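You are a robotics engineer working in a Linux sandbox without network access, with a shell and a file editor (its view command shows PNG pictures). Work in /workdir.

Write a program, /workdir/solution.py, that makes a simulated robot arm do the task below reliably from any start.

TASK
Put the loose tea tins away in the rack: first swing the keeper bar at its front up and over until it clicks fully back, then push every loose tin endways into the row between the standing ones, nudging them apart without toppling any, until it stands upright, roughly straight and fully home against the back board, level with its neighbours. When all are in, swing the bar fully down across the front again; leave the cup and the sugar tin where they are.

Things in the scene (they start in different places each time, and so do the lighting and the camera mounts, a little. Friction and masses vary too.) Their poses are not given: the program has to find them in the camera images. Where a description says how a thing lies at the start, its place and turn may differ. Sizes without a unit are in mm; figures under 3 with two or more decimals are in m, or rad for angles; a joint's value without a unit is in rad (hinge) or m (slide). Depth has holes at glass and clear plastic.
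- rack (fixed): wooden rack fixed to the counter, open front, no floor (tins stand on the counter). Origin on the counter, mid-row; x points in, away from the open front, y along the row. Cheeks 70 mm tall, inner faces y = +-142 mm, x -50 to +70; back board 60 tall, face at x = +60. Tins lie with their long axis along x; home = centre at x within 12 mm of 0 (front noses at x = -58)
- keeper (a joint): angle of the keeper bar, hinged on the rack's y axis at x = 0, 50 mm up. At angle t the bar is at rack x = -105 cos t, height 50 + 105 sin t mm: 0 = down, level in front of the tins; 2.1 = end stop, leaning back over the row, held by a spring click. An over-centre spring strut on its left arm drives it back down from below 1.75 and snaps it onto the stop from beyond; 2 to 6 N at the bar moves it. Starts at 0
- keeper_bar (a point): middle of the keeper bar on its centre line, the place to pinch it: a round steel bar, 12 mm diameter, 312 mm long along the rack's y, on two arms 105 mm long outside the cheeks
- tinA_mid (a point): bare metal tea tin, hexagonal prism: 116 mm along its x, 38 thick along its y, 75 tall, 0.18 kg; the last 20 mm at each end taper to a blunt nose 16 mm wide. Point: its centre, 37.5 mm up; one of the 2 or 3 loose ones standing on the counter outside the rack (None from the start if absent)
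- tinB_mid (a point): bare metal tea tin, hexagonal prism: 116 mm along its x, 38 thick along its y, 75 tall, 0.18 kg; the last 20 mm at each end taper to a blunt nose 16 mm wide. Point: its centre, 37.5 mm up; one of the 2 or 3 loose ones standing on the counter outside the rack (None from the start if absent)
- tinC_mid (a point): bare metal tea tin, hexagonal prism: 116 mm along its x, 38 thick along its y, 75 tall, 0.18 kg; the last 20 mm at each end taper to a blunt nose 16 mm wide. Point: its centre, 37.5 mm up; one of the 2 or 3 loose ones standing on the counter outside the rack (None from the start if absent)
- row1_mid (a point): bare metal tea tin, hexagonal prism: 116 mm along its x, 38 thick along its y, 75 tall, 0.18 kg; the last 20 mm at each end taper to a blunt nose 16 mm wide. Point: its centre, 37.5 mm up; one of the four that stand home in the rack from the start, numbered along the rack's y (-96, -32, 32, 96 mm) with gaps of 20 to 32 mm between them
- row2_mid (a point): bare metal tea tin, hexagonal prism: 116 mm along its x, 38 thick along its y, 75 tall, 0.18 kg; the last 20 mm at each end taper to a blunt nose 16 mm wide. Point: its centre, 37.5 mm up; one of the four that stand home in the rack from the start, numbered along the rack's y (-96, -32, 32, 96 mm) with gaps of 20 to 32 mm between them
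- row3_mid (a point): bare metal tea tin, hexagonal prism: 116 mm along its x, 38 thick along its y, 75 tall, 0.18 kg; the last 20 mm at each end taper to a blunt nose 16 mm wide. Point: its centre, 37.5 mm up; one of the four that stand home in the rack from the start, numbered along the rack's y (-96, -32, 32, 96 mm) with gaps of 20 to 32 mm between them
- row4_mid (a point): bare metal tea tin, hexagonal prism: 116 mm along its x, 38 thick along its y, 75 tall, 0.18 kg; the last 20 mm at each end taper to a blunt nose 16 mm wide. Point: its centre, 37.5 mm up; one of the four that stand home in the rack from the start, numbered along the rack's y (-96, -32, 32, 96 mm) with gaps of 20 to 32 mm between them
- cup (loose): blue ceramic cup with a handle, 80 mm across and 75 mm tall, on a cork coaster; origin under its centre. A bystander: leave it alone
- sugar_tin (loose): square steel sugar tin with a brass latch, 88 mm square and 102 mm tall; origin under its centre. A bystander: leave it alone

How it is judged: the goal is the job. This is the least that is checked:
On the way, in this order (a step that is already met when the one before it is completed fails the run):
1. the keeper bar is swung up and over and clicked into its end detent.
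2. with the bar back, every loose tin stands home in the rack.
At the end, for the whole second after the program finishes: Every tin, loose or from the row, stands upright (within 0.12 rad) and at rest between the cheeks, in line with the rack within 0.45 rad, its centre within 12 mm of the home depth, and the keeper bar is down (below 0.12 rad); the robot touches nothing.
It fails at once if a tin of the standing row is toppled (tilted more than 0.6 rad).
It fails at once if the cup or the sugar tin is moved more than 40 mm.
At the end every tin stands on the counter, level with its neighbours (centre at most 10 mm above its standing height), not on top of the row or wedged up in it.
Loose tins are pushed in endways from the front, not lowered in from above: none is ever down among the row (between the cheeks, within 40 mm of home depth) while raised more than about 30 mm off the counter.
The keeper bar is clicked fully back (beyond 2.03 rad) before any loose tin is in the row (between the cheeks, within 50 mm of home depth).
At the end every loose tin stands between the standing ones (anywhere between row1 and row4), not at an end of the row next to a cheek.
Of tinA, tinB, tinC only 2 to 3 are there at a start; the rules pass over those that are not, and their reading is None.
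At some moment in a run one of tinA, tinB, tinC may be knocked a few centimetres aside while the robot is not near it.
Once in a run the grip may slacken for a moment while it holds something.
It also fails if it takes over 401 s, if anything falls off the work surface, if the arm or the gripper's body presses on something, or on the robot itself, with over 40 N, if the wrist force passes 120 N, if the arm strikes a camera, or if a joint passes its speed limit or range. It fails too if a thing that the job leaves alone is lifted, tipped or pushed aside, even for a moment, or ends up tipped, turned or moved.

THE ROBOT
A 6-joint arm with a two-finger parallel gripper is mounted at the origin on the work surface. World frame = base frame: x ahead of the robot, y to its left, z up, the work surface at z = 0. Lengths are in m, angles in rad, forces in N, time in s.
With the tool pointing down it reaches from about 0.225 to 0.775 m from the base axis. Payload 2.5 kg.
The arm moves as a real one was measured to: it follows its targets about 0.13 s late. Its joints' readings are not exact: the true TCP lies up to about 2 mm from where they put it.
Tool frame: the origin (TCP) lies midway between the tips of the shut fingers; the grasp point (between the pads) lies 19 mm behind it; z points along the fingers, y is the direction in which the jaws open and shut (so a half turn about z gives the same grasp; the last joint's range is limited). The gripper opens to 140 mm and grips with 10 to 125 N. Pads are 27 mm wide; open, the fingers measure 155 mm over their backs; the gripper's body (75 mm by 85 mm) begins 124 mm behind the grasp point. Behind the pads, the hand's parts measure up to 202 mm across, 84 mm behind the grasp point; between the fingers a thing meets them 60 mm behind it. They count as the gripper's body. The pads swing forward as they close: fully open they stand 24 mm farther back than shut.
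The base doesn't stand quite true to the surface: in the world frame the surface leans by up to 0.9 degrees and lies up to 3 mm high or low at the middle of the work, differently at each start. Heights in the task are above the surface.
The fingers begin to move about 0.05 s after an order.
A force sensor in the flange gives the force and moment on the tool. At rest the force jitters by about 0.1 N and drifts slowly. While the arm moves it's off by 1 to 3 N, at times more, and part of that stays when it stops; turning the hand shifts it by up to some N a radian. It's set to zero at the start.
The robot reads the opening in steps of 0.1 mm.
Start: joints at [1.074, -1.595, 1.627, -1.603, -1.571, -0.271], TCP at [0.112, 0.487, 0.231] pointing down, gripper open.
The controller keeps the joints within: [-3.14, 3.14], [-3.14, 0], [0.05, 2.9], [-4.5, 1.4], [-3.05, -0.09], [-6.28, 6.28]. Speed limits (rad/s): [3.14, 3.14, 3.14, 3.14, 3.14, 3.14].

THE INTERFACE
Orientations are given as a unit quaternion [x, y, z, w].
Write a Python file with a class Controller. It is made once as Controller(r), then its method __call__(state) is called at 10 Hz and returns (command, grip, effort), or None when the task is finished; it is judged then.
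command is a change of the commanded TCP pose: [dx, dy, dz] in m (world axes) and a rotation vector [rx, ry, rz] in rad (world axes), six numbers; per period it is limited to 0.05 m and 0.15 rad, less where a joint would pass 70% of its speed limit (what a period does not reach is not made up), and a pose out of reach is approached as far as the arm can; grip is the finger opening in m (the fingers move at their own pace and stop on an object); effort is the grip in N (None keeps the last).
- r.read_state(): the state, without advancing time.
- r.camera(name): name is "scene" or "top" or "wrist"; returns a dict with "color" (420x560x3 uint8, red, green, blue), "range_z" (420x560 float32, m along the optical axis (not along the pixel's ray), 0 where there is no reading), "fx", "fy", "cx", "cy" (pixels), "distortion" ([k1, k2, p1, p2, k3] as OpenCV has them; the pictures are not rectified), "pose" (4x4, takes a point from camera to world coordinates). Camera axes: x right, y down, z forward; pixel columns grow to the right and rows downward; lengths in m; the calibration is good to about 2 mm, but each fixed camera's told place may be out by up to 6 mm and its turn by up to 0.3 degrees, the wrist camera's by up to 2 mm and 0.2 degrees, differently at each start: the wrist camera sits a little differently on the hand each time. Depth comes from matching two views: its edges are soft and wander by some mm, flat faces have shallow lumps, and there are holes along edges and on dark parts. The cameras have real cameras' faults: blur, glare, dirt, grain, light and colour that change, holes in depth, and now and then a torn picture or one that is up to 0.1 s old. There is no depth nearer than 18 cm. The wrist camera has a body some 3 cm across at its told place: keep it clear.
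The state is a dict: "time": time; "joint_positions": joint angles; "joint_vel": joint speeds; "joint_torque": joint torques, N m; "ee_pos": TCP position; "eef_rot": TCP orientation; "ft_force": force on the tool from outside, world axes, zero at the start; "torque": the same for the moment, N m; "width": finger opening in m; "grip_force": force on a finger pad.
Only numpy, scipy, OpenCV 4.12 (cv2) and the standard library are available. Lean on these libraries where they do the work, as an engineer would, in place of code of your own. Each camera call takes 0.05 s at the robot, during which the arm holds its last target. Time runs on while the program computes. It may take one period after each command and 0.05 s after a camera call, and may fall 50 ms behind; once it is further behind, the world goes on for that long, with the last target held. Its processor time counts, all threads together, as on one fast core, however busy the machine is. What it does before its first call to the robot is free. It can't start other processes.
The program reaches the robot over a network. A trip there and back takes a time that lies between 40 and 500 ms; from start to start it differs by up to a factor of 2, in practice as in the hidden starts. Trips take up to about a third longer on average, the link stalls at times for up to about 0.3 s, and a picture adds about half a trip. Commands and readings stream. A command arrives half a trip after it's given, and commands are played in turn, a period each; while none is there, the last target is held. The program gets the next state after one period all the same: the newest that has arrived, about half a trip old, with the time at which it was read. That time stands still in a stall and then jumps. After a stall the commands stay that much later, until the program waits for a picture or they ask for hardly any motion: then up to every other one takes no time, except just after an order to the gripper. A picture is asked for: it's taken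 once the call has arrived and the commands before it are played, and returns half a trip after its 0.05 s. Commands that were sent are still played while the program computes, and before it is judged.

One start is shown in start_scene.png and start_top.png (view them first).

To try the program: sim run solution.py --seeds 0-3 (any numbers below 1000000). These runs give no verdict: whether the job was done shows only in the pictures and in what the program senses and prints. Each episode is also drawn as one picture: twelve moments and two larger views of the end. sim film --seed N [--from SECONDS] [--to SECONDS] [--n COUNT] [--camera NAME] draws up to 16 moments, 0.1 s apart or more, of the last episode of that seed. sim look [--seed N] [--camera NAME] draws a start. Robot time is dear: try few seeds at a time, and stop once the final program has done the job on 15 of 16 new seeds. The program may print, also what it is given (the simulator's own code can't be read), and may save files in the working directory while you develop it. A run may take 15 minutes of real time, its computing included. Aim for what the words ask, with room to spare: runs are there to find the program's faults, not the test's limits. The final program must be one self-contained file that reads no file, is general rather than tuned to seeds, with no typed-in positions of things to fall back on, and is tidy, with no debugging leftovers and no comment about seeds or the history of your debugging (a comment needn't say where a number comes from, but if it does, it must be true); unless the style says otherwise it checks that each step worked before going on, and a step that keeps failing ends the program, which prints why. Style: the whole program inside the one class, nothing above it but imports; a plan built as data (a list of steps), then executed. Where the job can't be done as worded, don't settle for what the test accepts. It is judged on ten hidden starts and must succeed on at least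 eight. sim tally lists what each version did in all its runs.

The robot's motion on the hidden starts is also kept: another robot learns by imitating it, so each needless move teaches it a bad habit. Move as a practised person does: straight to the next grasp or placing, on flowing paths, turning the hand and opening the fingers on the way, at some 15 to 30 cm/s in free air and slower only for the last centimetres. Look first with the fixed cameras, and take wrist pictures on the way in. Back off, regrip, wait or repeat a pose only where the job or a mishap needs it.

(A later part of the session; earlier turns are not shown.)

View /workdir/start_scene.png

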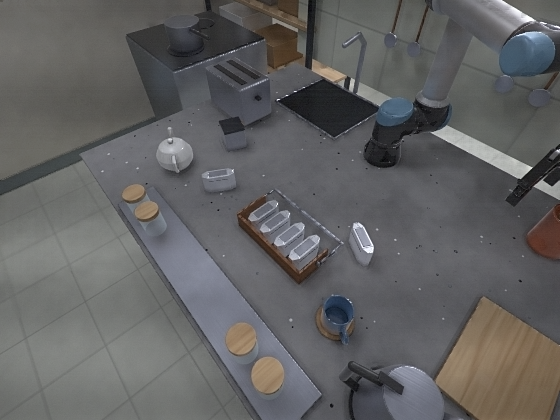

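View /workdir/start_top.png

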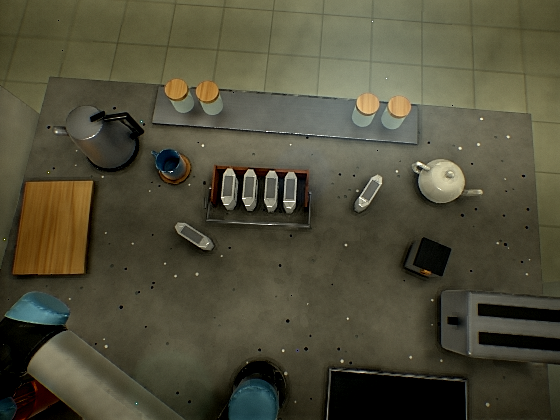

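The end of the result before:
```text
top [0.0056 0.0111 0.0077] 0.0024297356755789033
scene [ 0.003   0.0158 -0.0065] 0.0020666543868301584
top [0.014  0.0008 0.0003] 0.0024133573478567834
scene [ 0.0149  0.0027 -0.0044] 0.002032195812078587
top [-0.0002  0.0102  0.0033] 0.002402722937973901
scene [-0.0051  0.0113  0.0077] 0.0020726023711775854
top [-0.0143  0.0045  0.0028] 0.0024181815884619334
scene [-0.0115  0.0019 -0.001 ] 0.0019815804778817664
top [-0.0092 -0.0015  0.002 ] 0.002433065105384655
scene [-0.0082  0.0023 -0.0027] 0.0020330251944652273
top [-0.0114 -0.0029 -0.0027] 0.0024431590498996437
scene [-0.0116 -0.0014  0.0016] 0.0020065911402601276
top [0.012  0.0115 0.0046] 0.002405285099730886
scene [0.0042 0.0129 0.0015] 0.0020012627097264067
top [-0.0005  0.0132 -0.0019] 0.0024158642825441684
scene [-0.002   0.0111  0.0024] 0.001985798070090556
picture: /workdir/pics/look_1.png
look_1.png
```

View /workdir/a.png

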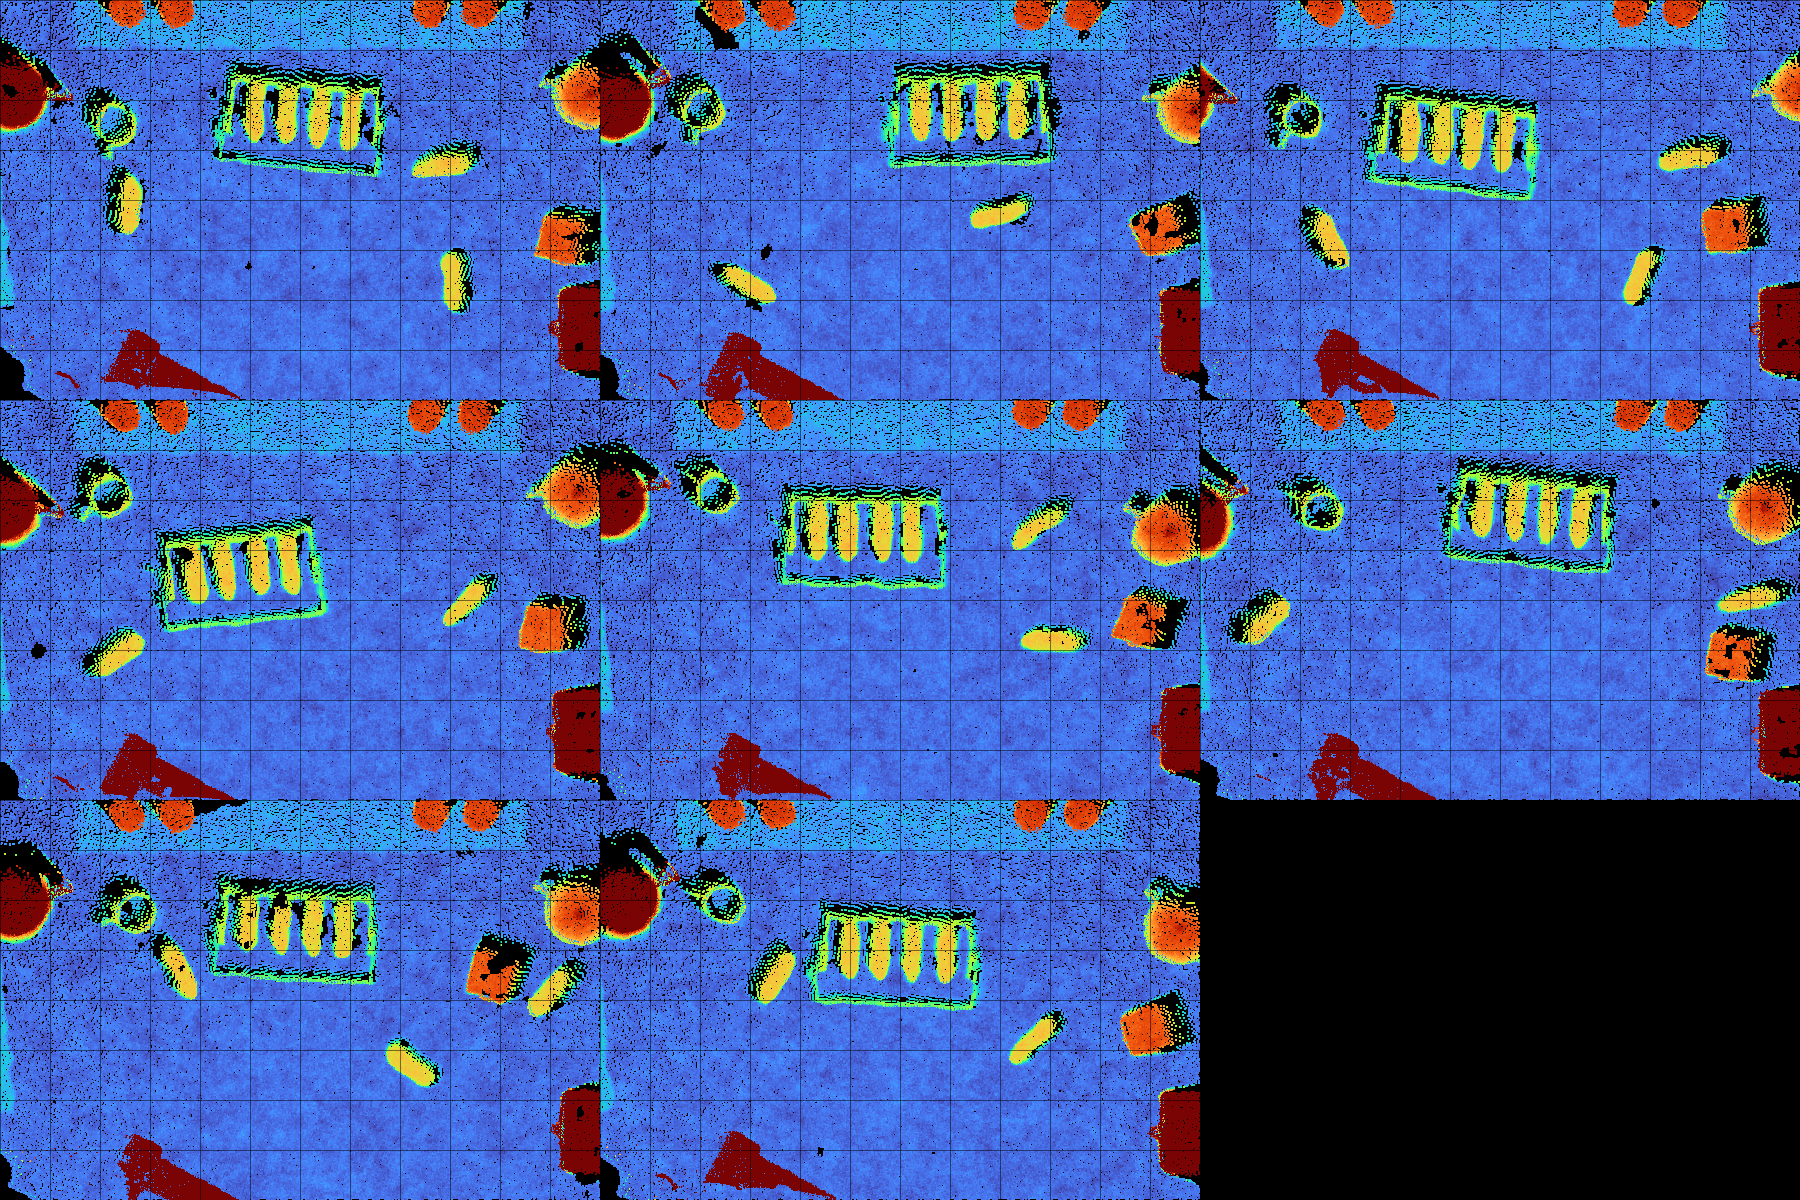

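```bash
cd /workdir; rm -f data/w_*; cat > cap2.py <<'E'
import numpy as np, pickle, time
from scipy.spatial.transform import Rotation as R
class Controller:
    def __init__(s,r):
        s.r=r; s.g=None; s.d=[]; s.log=[]
    def go(s,p,yaw,w,n):
        a=s.p.copy(); b=np.r_[p,yaw]
        for i in range(1,n+1):
            u=i/n; q=a+(b-a)*(3*u*u-2*u**3); d=q-s.p; s.p=q
            yield ([*d[:3],0,0,d[3]],w,40)
        for i in range(5): yield ([0]*6,w,40)
        s.d.append((s.st,s.r.camera('wrist'),s.r.camera('scene')))
    def run(s):
        m=R.from_quat(s.st['eef_rot']).as_matrix()
        s.p=np.r_[s.st['ee_pos'],np.arctan2(m[1,0],m[0,0])]
        s.d.append((s.st,s.r.camera('top'),s.r.camera('scene')))
        yield from s.go([.58,.03,.17],1.57,.045,30)
        yield from s.go([.58,.03,.15],0,.008,20)
        yield from s.go([.55,-.3,.15],0,.056,20)
        yield from s.go([.45,.3,.15],0,.056,30)
        pickle.dump((s.d,s.log),open('/workdir/data/w_%d.pkl'%(time.time_ns()),'wb'))
    def __call__(s,st):
        s.st=st
        if s.g is None: s.g=s.run()
        c=next(s.g,None); s.log.append((st,s.p.copy()))
        return c
E
sim run cap2.py --seeds 0-1; cat > v2.py <<'E'
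import pickle,glob,numpy as np,cv2
np.set_printoptions(precision=4,suppress=True,linewidth=170)
rows=[]
for f in sorted(glob.glob('data/w_*')):
    d,log=pickle.load(open(f,'rb'))
    r1=[];r2=[]
    for st,im,_ in d[1:]:
        u,v=np.meshgrid(np.arange(560),np.arange(420));z=im['range_z']
        P=np.stack([(u-im['cx'])/im['fx']*z,(v-im['cy'])/im['fy']*z,z],-1)@im['pose'][:3,:3].T+im['pose'][:3,3]
        h=cv2.applyColorMap(np.clip((P[...,2]+.02)/.13*255,0,255).astype(np.uint8),cv2.COLORMAP_TURBO);h[z==0]=0
        r1.append(im['color'][...,::-1]);r2.append(h)
    rows+=[np.hstack(r1),np.hstack(r2)]
cv2.imwrite('a.png',np.vstack(rows))
for st,p in log[:64]: print('%.2f'%st['time'],p[:3],st['ee_pos'],st['width'],st['ft_force'].round(1))
E
python3 v2.py
```

View /workdir/a.png

```text
seed 0: ran (15.98 s)
  peaks (forces smoothed over 0.04 s; joint_speed as a share of its limit): {'wrist_N': 0.67, 'joint_speed': 0.37}
seed 1: ran (16.54 s)
  peaks (forces smoothed over 0.04 s; joint_speed as a share of its limit): {'wrist_N': 1.02, 'joint_speed': 0.37}
seed 0 drawn, picture: /workdir/pics/film_10_0.png
seed 1 drawn, picture: /workdir/pics/film_10_1.png
2 run
0.00 [0.1135 0.4858 0.231 ] [0.1119 0.4873 0.2312] 0.14006 [0. 0. 0.]
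0.62 [0.1179 0.4815 0.2304] [0.1119 0.4873 0.2312] 0.14006 [ 0.3  0.2 -0.2]
0.76 [0.125  0.4745 0.2295] [0.1119 0.4873 0.2312] 0.14006 [-0.4  0.2 -0. ]
0.83 [0.1347 0.4651 0.2282] [0.1121 0.4872 0.2312] 0.1341 [-0.3  0.5 -0.1]
0.97 [0.1466 0.4534 0.2267] [0.1143 0.485  0.2309] 0.10102199999999999 [-0.2  1.1 -0.3]
1.05 [0.1606 0.4398 0.2248] [0.1179 0.4815 0.2304] 0.080162 [-0.8  0.2  0.5]
1.16 [0.1765 0.4242 0.2228] [0.1253 0.4744 0.2294] 0.053043999999999994 [-1.2  0.2 -1. ]
1.25 [0.194  0.4071 0.2205] [0.1338 0.4661 0.2284] 0.044997999999999996 [-0.1  0.6  0.3]
1.34 [0.213  0.3885 0.218 ] [0.1444 0.4559 0.227 ] 0.044997999999999996 [0.4 0.5 0.9]
1.46 [0.2333 0.3688 0.2153] [0.1604 0.4404 0.225 ] 0.044997999999999996 [ 0.4  2.1 -0.9]
1.55 [0.2546 0.348  0.2125] [0.1747 0.4265 0.2231] 0.044997999999999996 [-0.1  1.4  0.2]
1.66 [0.2767 0.3263 0.2097] [0.1935 0.4082 0.2207] 0.044997999999999996 [-0.5  2.1 -1.1]
1.77 [0.2994 0.3041 0.2067] [0.2141 0.3883 0.218 ] 0.044997999999999996 [-1.1  1.3  0.2]
1.83 [0.3226 0.2815 0.2037] [0.2274 0.3753 0.2162] 0.044997999999999996 [-0.1  1.1  1.9]
1.96 [0.346  0.2587 0.2006] [0.2537 0.3497 0.2128] 0.044997999999999996 [ 0.1  0.8 -0.3]
2.07 [0.3693 0.2358 0.1975] [0.2776 0.3265 0.2097] 0.044997999999999996 [-0.3  1.  -0.2]
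2.17 [0.3925 0.2132 0.1945] [0.3003 0.3044 0.2067] 0.044997999999999996 [ 1.2  1.7 -1.1]
2.27 [0.4152 0.191  0.1915] [0.3234 0.2819 0.2036] 0.044997999999999996 [1.5 0.6 0.9]
2.36 [0.4374 0.1694 0.1887] [0.3447 0.2611 0.2009] 0.044997999999999996 [0.2 0.9 0.8]
2.46 [0.4587 0.1486 0.1859] [0.368  0.2383 0.1979] 0.044997999999999996 [ 0.   0.5 -0.3]
2.56 [0.4789 0.1288 0.1832] [0.3911 0.2157 0.1949] 0.044997999999999996 [ 0.5  2.1 -1.3]
2.67 [0.4979 0.1102 0.1807] [0.4135 0.1935 0.1919] 0.044997999999999996 [0.1 1.2 1.6]
2.76 [0.5154 0.0931 0.1784] [0.4326 0.1749 0.1895] 0.044997999999999996 [-0.6  0.3  2.2]
2.86 [0.5313 0.0776 0.1764] [0.4536 0.1543 0.1867] 0.044997999999999996 [ 1.4  1.2 -1.1]
2.95 [0.5453 0.0639 0.1745] [0.4724 0.1359 0.1843] 0.044997999999999996 [-1.   0.   0.3]
3.06 [0.5573 0.0522 0.173 ] [0.4932 0.1154 0.1815] 0.044997999999999996 [ 0.2 -0.3 -0.7]
3.16 [0.5669 0.0428 0.1717] [0.511  0.0979 0.1792] 0.044997999999999996 [ 1.6 -0.3 -0.1]
3.26 [0.574  0.0358 0.1708] [0.5272 0.082  0.177 ] 0.044997999999999996 [ 1.5  1.2 -0.7]
3.35 [0.5785 0.0315 0.1702] [0.5405 0.0689 0.1753] 0.044997999999999996 [-0.4 -0.5 -0.5]
3.46 [0.58 0.03 0.17] [0.5539 0.0556 0.1734] 0.044997999999999996 [0.6 0.3 0.7]
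3.56 [0.58 0.03 0.17] [0.5641 0.0456 0.1721] 0.044997999999999996 [ 0.4  0.4 -0.7]
3.67 [0.58 0.03 0.17] [0.5723 0.0376 0.171 ] 0.044997999999999996 [ 0.3  0.9 -0.6]
3.76 [0.58 0.03 0.17] [0.5768 0.0331 0.1704] 0.044997999999999996 [ 1.2  0.9 -1. ]
3.86 [0.58 0.03 0.17] [0.5791 0.0308 0.17  ] 0.044997999999999996 [ 0.7  1.1 -0.4]
3.96 [0.58 0.03 0.17] [0.5798 0.0301 0.17  ] 0.044997999999999996 [0.3 1.2 0. ]
4.05 [0.58   0.03   0.1699] [0.58 0.03 0.17] 0.044997999999999996 [ 0.2  1.2 -0. ]
4.83 [0.58   0.03   0.1694] [0.58 0.03 0.17] 0.044997999999999996 [ 0.5  1.4 -0.1]
4.92 [0.58   0.03   0.1688] [0.58 0.03 0.17] 0.044997999999999996 [ 0.6  1.2 -0.3]
5.02 [0.58   0.03   0.1679] [0.58   0.03   0.1699] 0.026819999999999997 [0.3 1.  0.2]
5.11 [0.58   0.03   0.1669] [0.58   0.03   0.1698] 0.008343999999999999 [0.7 1.  0.4]
5.22 [0.58   0.03   0.1657] [0.58   0.03   0.1694] 0.008046 [0.6 1.5 0.2]
5.32 [0.58   0.03   0.1644] [0.58   0.03   0.1688] 0.008046 [0.  0.7 0.8]
5.41 [0.58  0.03  0.163] [0.58   0.03   0.1681] 0.008046 [-0.2 -0.2 -0.4]
5.52 [0.58   0.03   0.1615] [0.58  0.03  0.167] 0.008046 [0.1 0.4 1. ]
5.62 [0.58 0.03 0.16] [0.58   0.03   0.1658] 0.008046 [-0.7  0.7  0. ]
5.72 [0.58   0.03   0.1585] [0.58   0.03   0.1646] 0.008046 [-1.2 -0.1 -0.8]
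5.83 [0.58  0.03  0.157] [0.58  0.03  0.163] 0.008046 [-1.2 -0.3  0. ]
5.91 [0.58   0.03   0.1556] [0.58   0.03   0.1619] 0.008046 [-1.9  0.8 -0.4]
6.03 [0.58   0.03   0.1543] [0.58   0.03   0.1601] 0.008046 [-1.3 -0.7  0.1]
6.12 [0.58   0.03   0.1531] [0.58   0.03   0.1586] 0.008046 [-1.9  0.1  0. ]
6.22 [0.58   0.03   0.1521] [0.58   0.03   0.1572] 0.008046 [-2.6  0.7  0.6]
6.31 [0.58   0.03   0.1512] [0.58  0.03  0.156] 0.008046 [-2.6 -0.5 -0.1]
6.42 [0.58   0.03   0.1506] [0.58   0.03   0.1544] 0.008046 [-2.2  0.8  0.6]
6.52 [0.58   0.03   0.1501] [0.58   0.03   0.1533] 0.008046 [-3.6 -0.6  0.3]
6.58 [0.58 0.03 0.15] [0.58   0.03   0.1526] 0.008046 [-4.   0.   0.7]
6.72 [0.58 0.03 0.15] [0.58   0.03   0.1514] 0.008046 [-4.7 -1.   0.5]
6.83 [0.58 0.03 0.15] [0.58   0.03   0.1507] 0.008046 [-4.3  0.7 -0.1]
6.92 [0.58 0.03 0.15] [0.58   0.03   0.1503] 0.008046 [-4.7  0.7 -0.2]
7.01 [0.58 0.03 0.15] [0.58   0.03   0.1501] 0.008046 [-3.9  0.1  0.4]
7.09 [0.58 0.03 0.15] [0.58 0.03 0.15] 0.008046 [-3.8  0.2  0.2]
7.21 [0.5798 0.0276 0.15  ] [0.58 0.03 0.15] 0.008046 [-4.  -0.1  0.3]
7.96 [0.5792 0.0208 0.15  ] [0.58 0.03 0.15] 0.008046 [-4.1 -0.1 -0.1]
8.05 [0.5782 0.01   0.15  ] [0.58 0.03 0.15] 0.008046 [-4.   0.4  0.4]
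8.18 [ 0.5769 -0.0043  0.15  ] [0.5799 0.029  0.15  ] 0.02831 [-3.9  1.   0.6]
```

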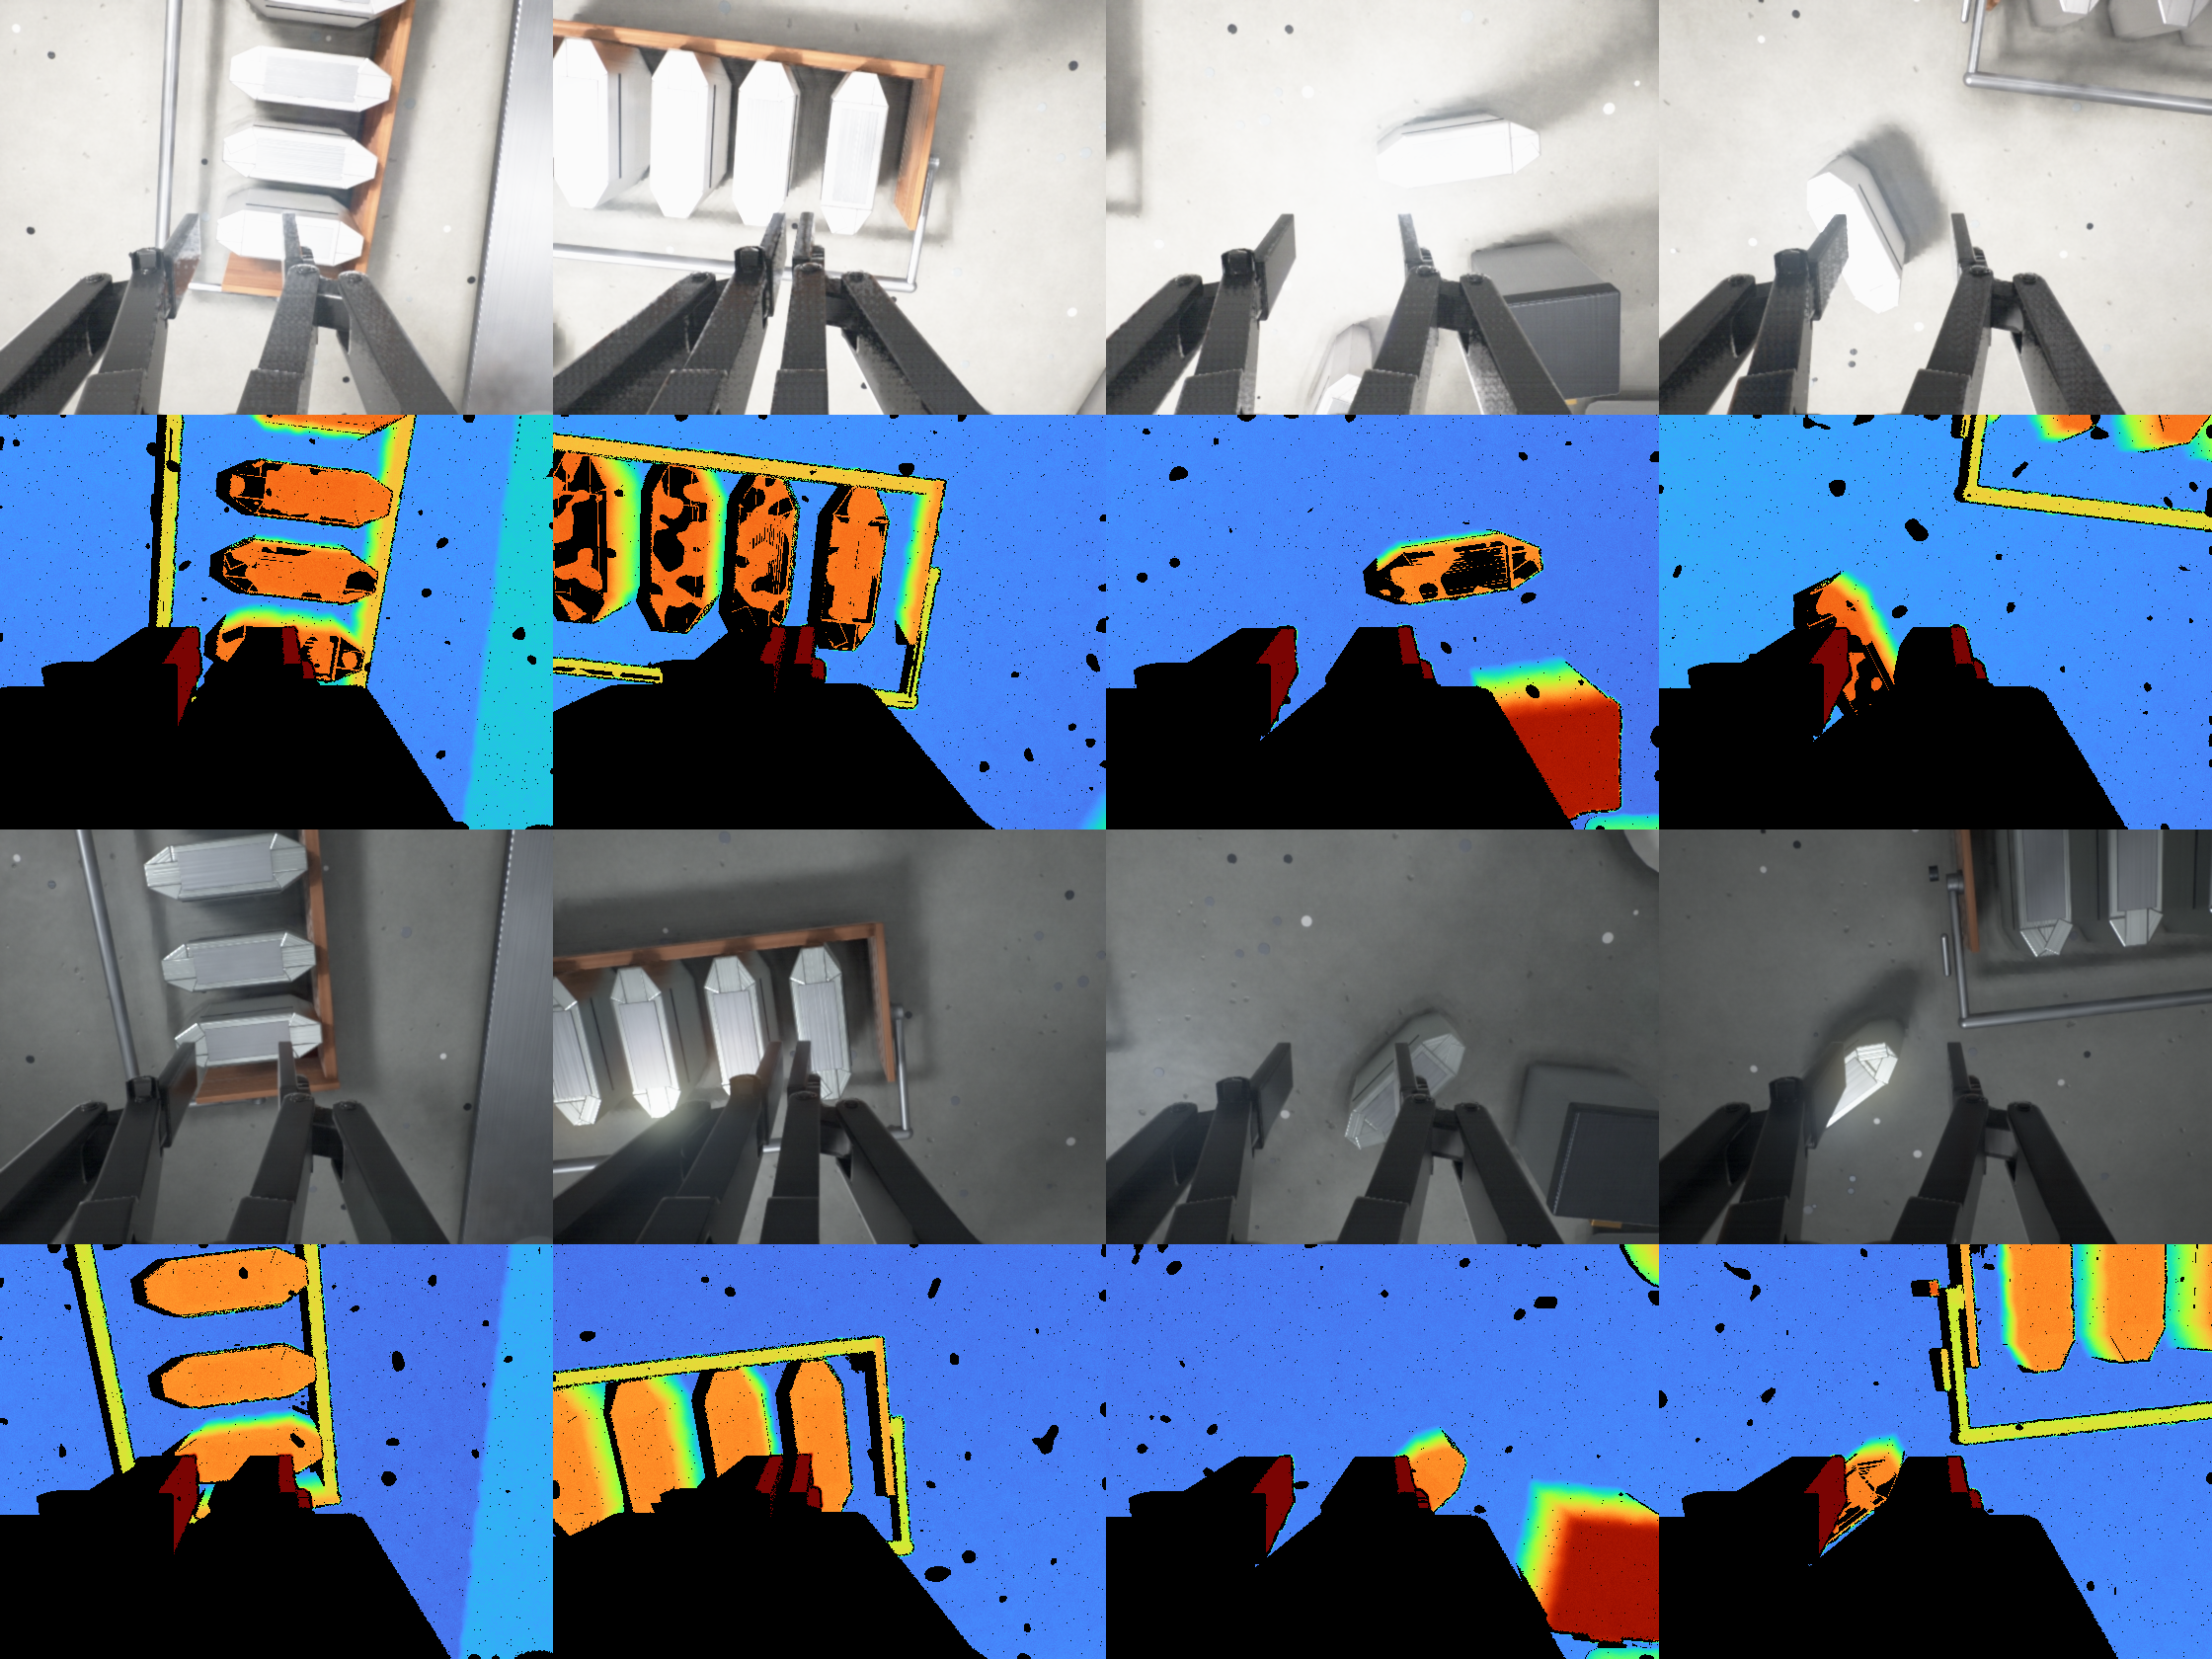

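```bash
cd /workdir; cat > v3.py <<'E'
import pickle,glob,numpy as np,cv2
from scipy.spatial.transform import Rotation as R
np.set_printoptions(precision=2,suppress=True,linewidth=170)
rows=[]
for f in sorted(glob.glob('data/w_*')):
    d,log=pickle.load(open(f,'rb'));row=[]
    for st,im,_ in d[1:]:
        u,v=np.meshgrid(np.arange(560),np.arange(420));z=im['range_z']
        P=np.stack([(u-im['cx'])/im['fx']*z,(v-im['cy'])/im['fy']*z,z],-1)@im['pose'][:3,:3].T+im['pose'][:3,3]
        M=R.from_quat(st['eef_rot']).as_matrix()
        T=((P-st['ee_pos'])@M)[z>0]*1000
        print('cam',(im['pose'][:3,3]-st['ee_pos'])@M*1000, R.from_matrix(M.T@im['pose'][:3,:3]).as_euler('xyz',degrees=True))
        T=T[(T[:,2]<10)&(T[:,2]>-45)&(abs(T[:,0])<30)]
        w=st['width']*500
        I=np.zeros((480,500,3),np.uint8)
        for x,y,zz in T:
            cv2.circle(I,(int(250+y*5),int(120-x*5)),0,(0,255,0));cv2.circle(I,(int(250+y*5),int(260-zz*4)),0,(0,255,255))
        for s in(1,-1): cv2.rectangle(I,(int(250+s*w*5),int(120-13.5*5)),(int(250+s*(w+7.5)*5),int(120+13.5*5)),(0,0,255))
        row.append(I)
        for s in (1,-1):
            Q=T[(T[:,2]>-30)&(T[:,2]<-6)&(s*T[:,1]>0)]
            F=Q[Q[:,0]>np.percentile(Q[:,0],90)-2]
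            print(s,len(Q),len(F),'front',np.median(F[:,0]).round(2),'y',np.percentile(F[:,1],[3,50,97])-s*(w+3.75), 'inner',(np.median(Q[Q[:,0]<8,1])-s*w) if (Q[:,0]<8).sum()>20 else None)
    rows.append(np.hstack(row))
cv2.imwrite('a.png',np.vstack(rows))
E
python3 v3.py
```

View /workdir/a.png

View /workdir/pics/film_10_0.png

```text
cam [  80.93   19.22 -223.77] [-13.92   0.04  90.03]
1 203 188 front 12.21 y [-2.19  0.78  3.81] inner None
-1 575 221 front 12.34 y [-1.89  1.92  4.9 ] inner 0.5719147562118287
cam [  80.93   19.22 -223.76] [-13.92   0.04  90.05]
1 240 211 front 12.66 y [-2.15  1.12  4.09] inner None
-1 213 190 front 12.26 y [-1.63  1.66  4.56] inner None
cam [  80.94   19.21 -223.78] [-13.92   0.04  90.03]
1 222 196 front 12.87 y [-2.52  0.26  3.52] inner None
-1 631 228 front 12.29 y [-1.5   2.41  5.09] inner 0.8027696286097381
cam [  80.94   19.2  -223.77] [-13.92   0.04  90.04]
1 208 193 front 12.95 y [-2.51  0.41  3.83] inner None
-1 649 216 front 12.07 y [-1.36  2.34  5.1 ] inner 0.8807929567630168
cam [  80.91   19.23 -223.79] [-13.92   0.04  90.03]
1 178 154 front 13.07 y [-4.34 -1.68  1.2 ] inner None
-1 641 231 front 12.58 y [-3.39  0.17  3.01] inner -0.83468217467016
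cam [  80.94   19.23 -223.76] [-13.92   0.04  90.05]
1 208 193 front 13.02 y [-3.91 -0.9   2.38] inner None
-1 227 205 front 12.41 y [-3.72 -0.21  2.67] inner None
cam [  80.94   19.22 -223.78] [-13.92   0.04  90.03]
1 182 171 front 12.95 y [-4.38 -1.49  1.77] inner None
-1 680 262 front 12.25 y [-3.6   0.14  3.26] inner -0.6918970109053078
cam [  80.94   19.17 -223.77] [-13.92   0.04  90.04]
1 183 169 front 13.41 y [-4.31 -1.46  1.75] inner None
-1 651 215 front 12.79 y [-3.32 -0.05  2.27] inner -1.1454556190897023
```

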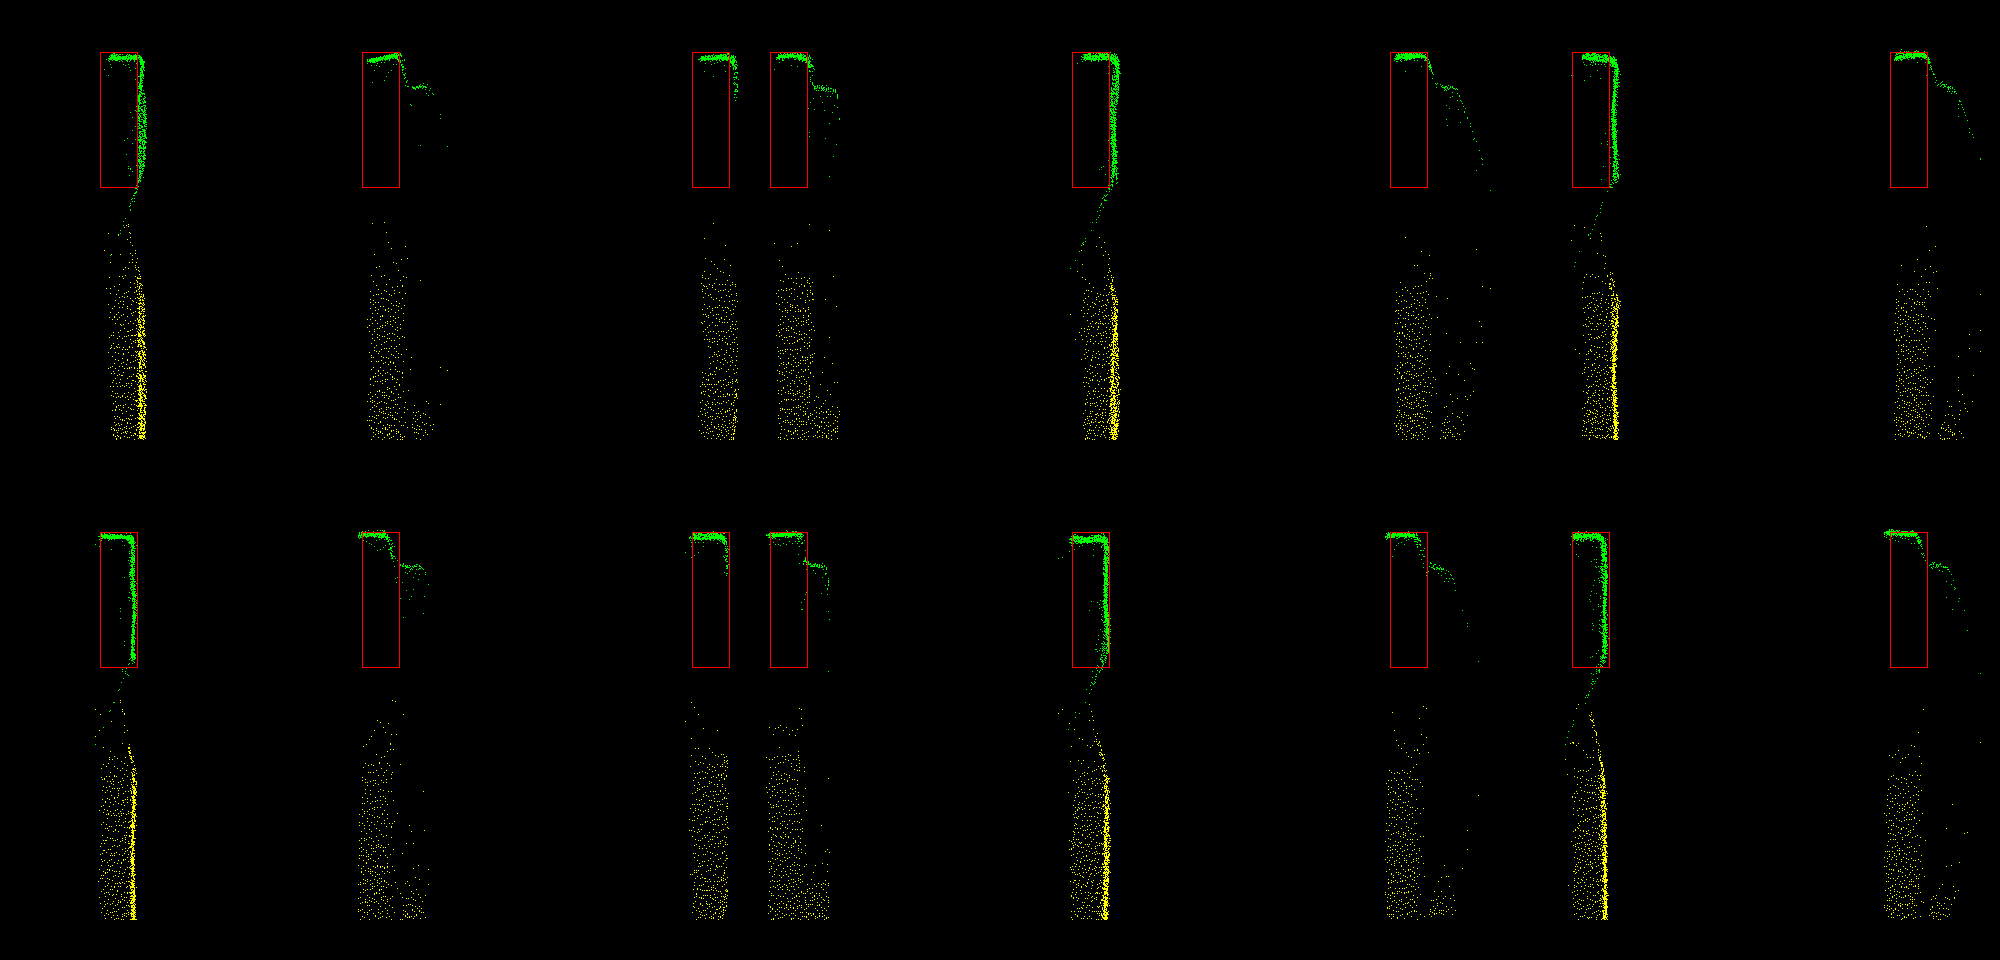

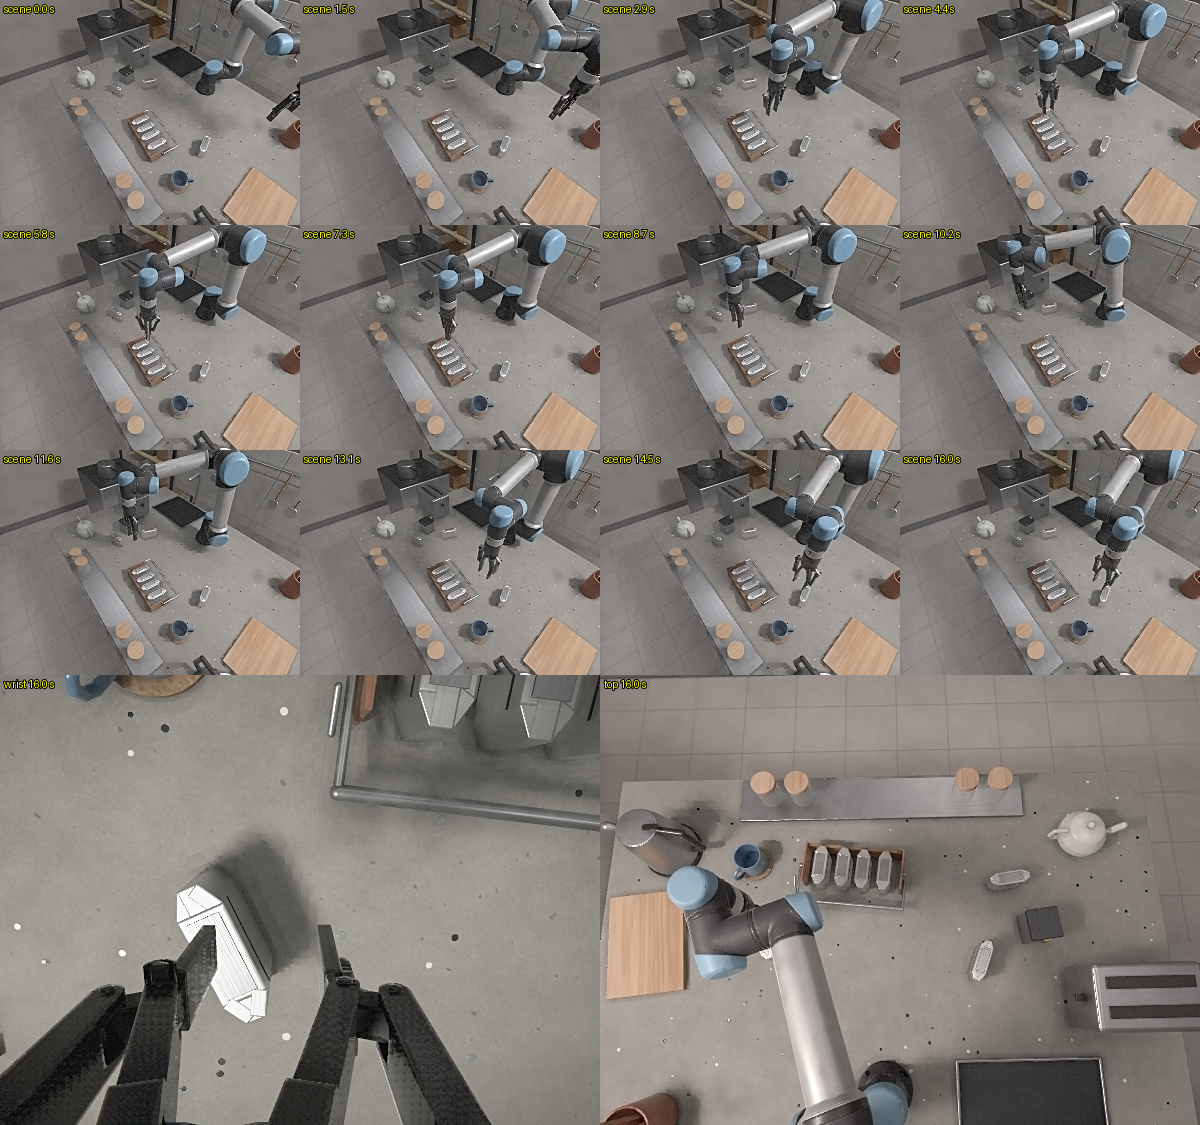

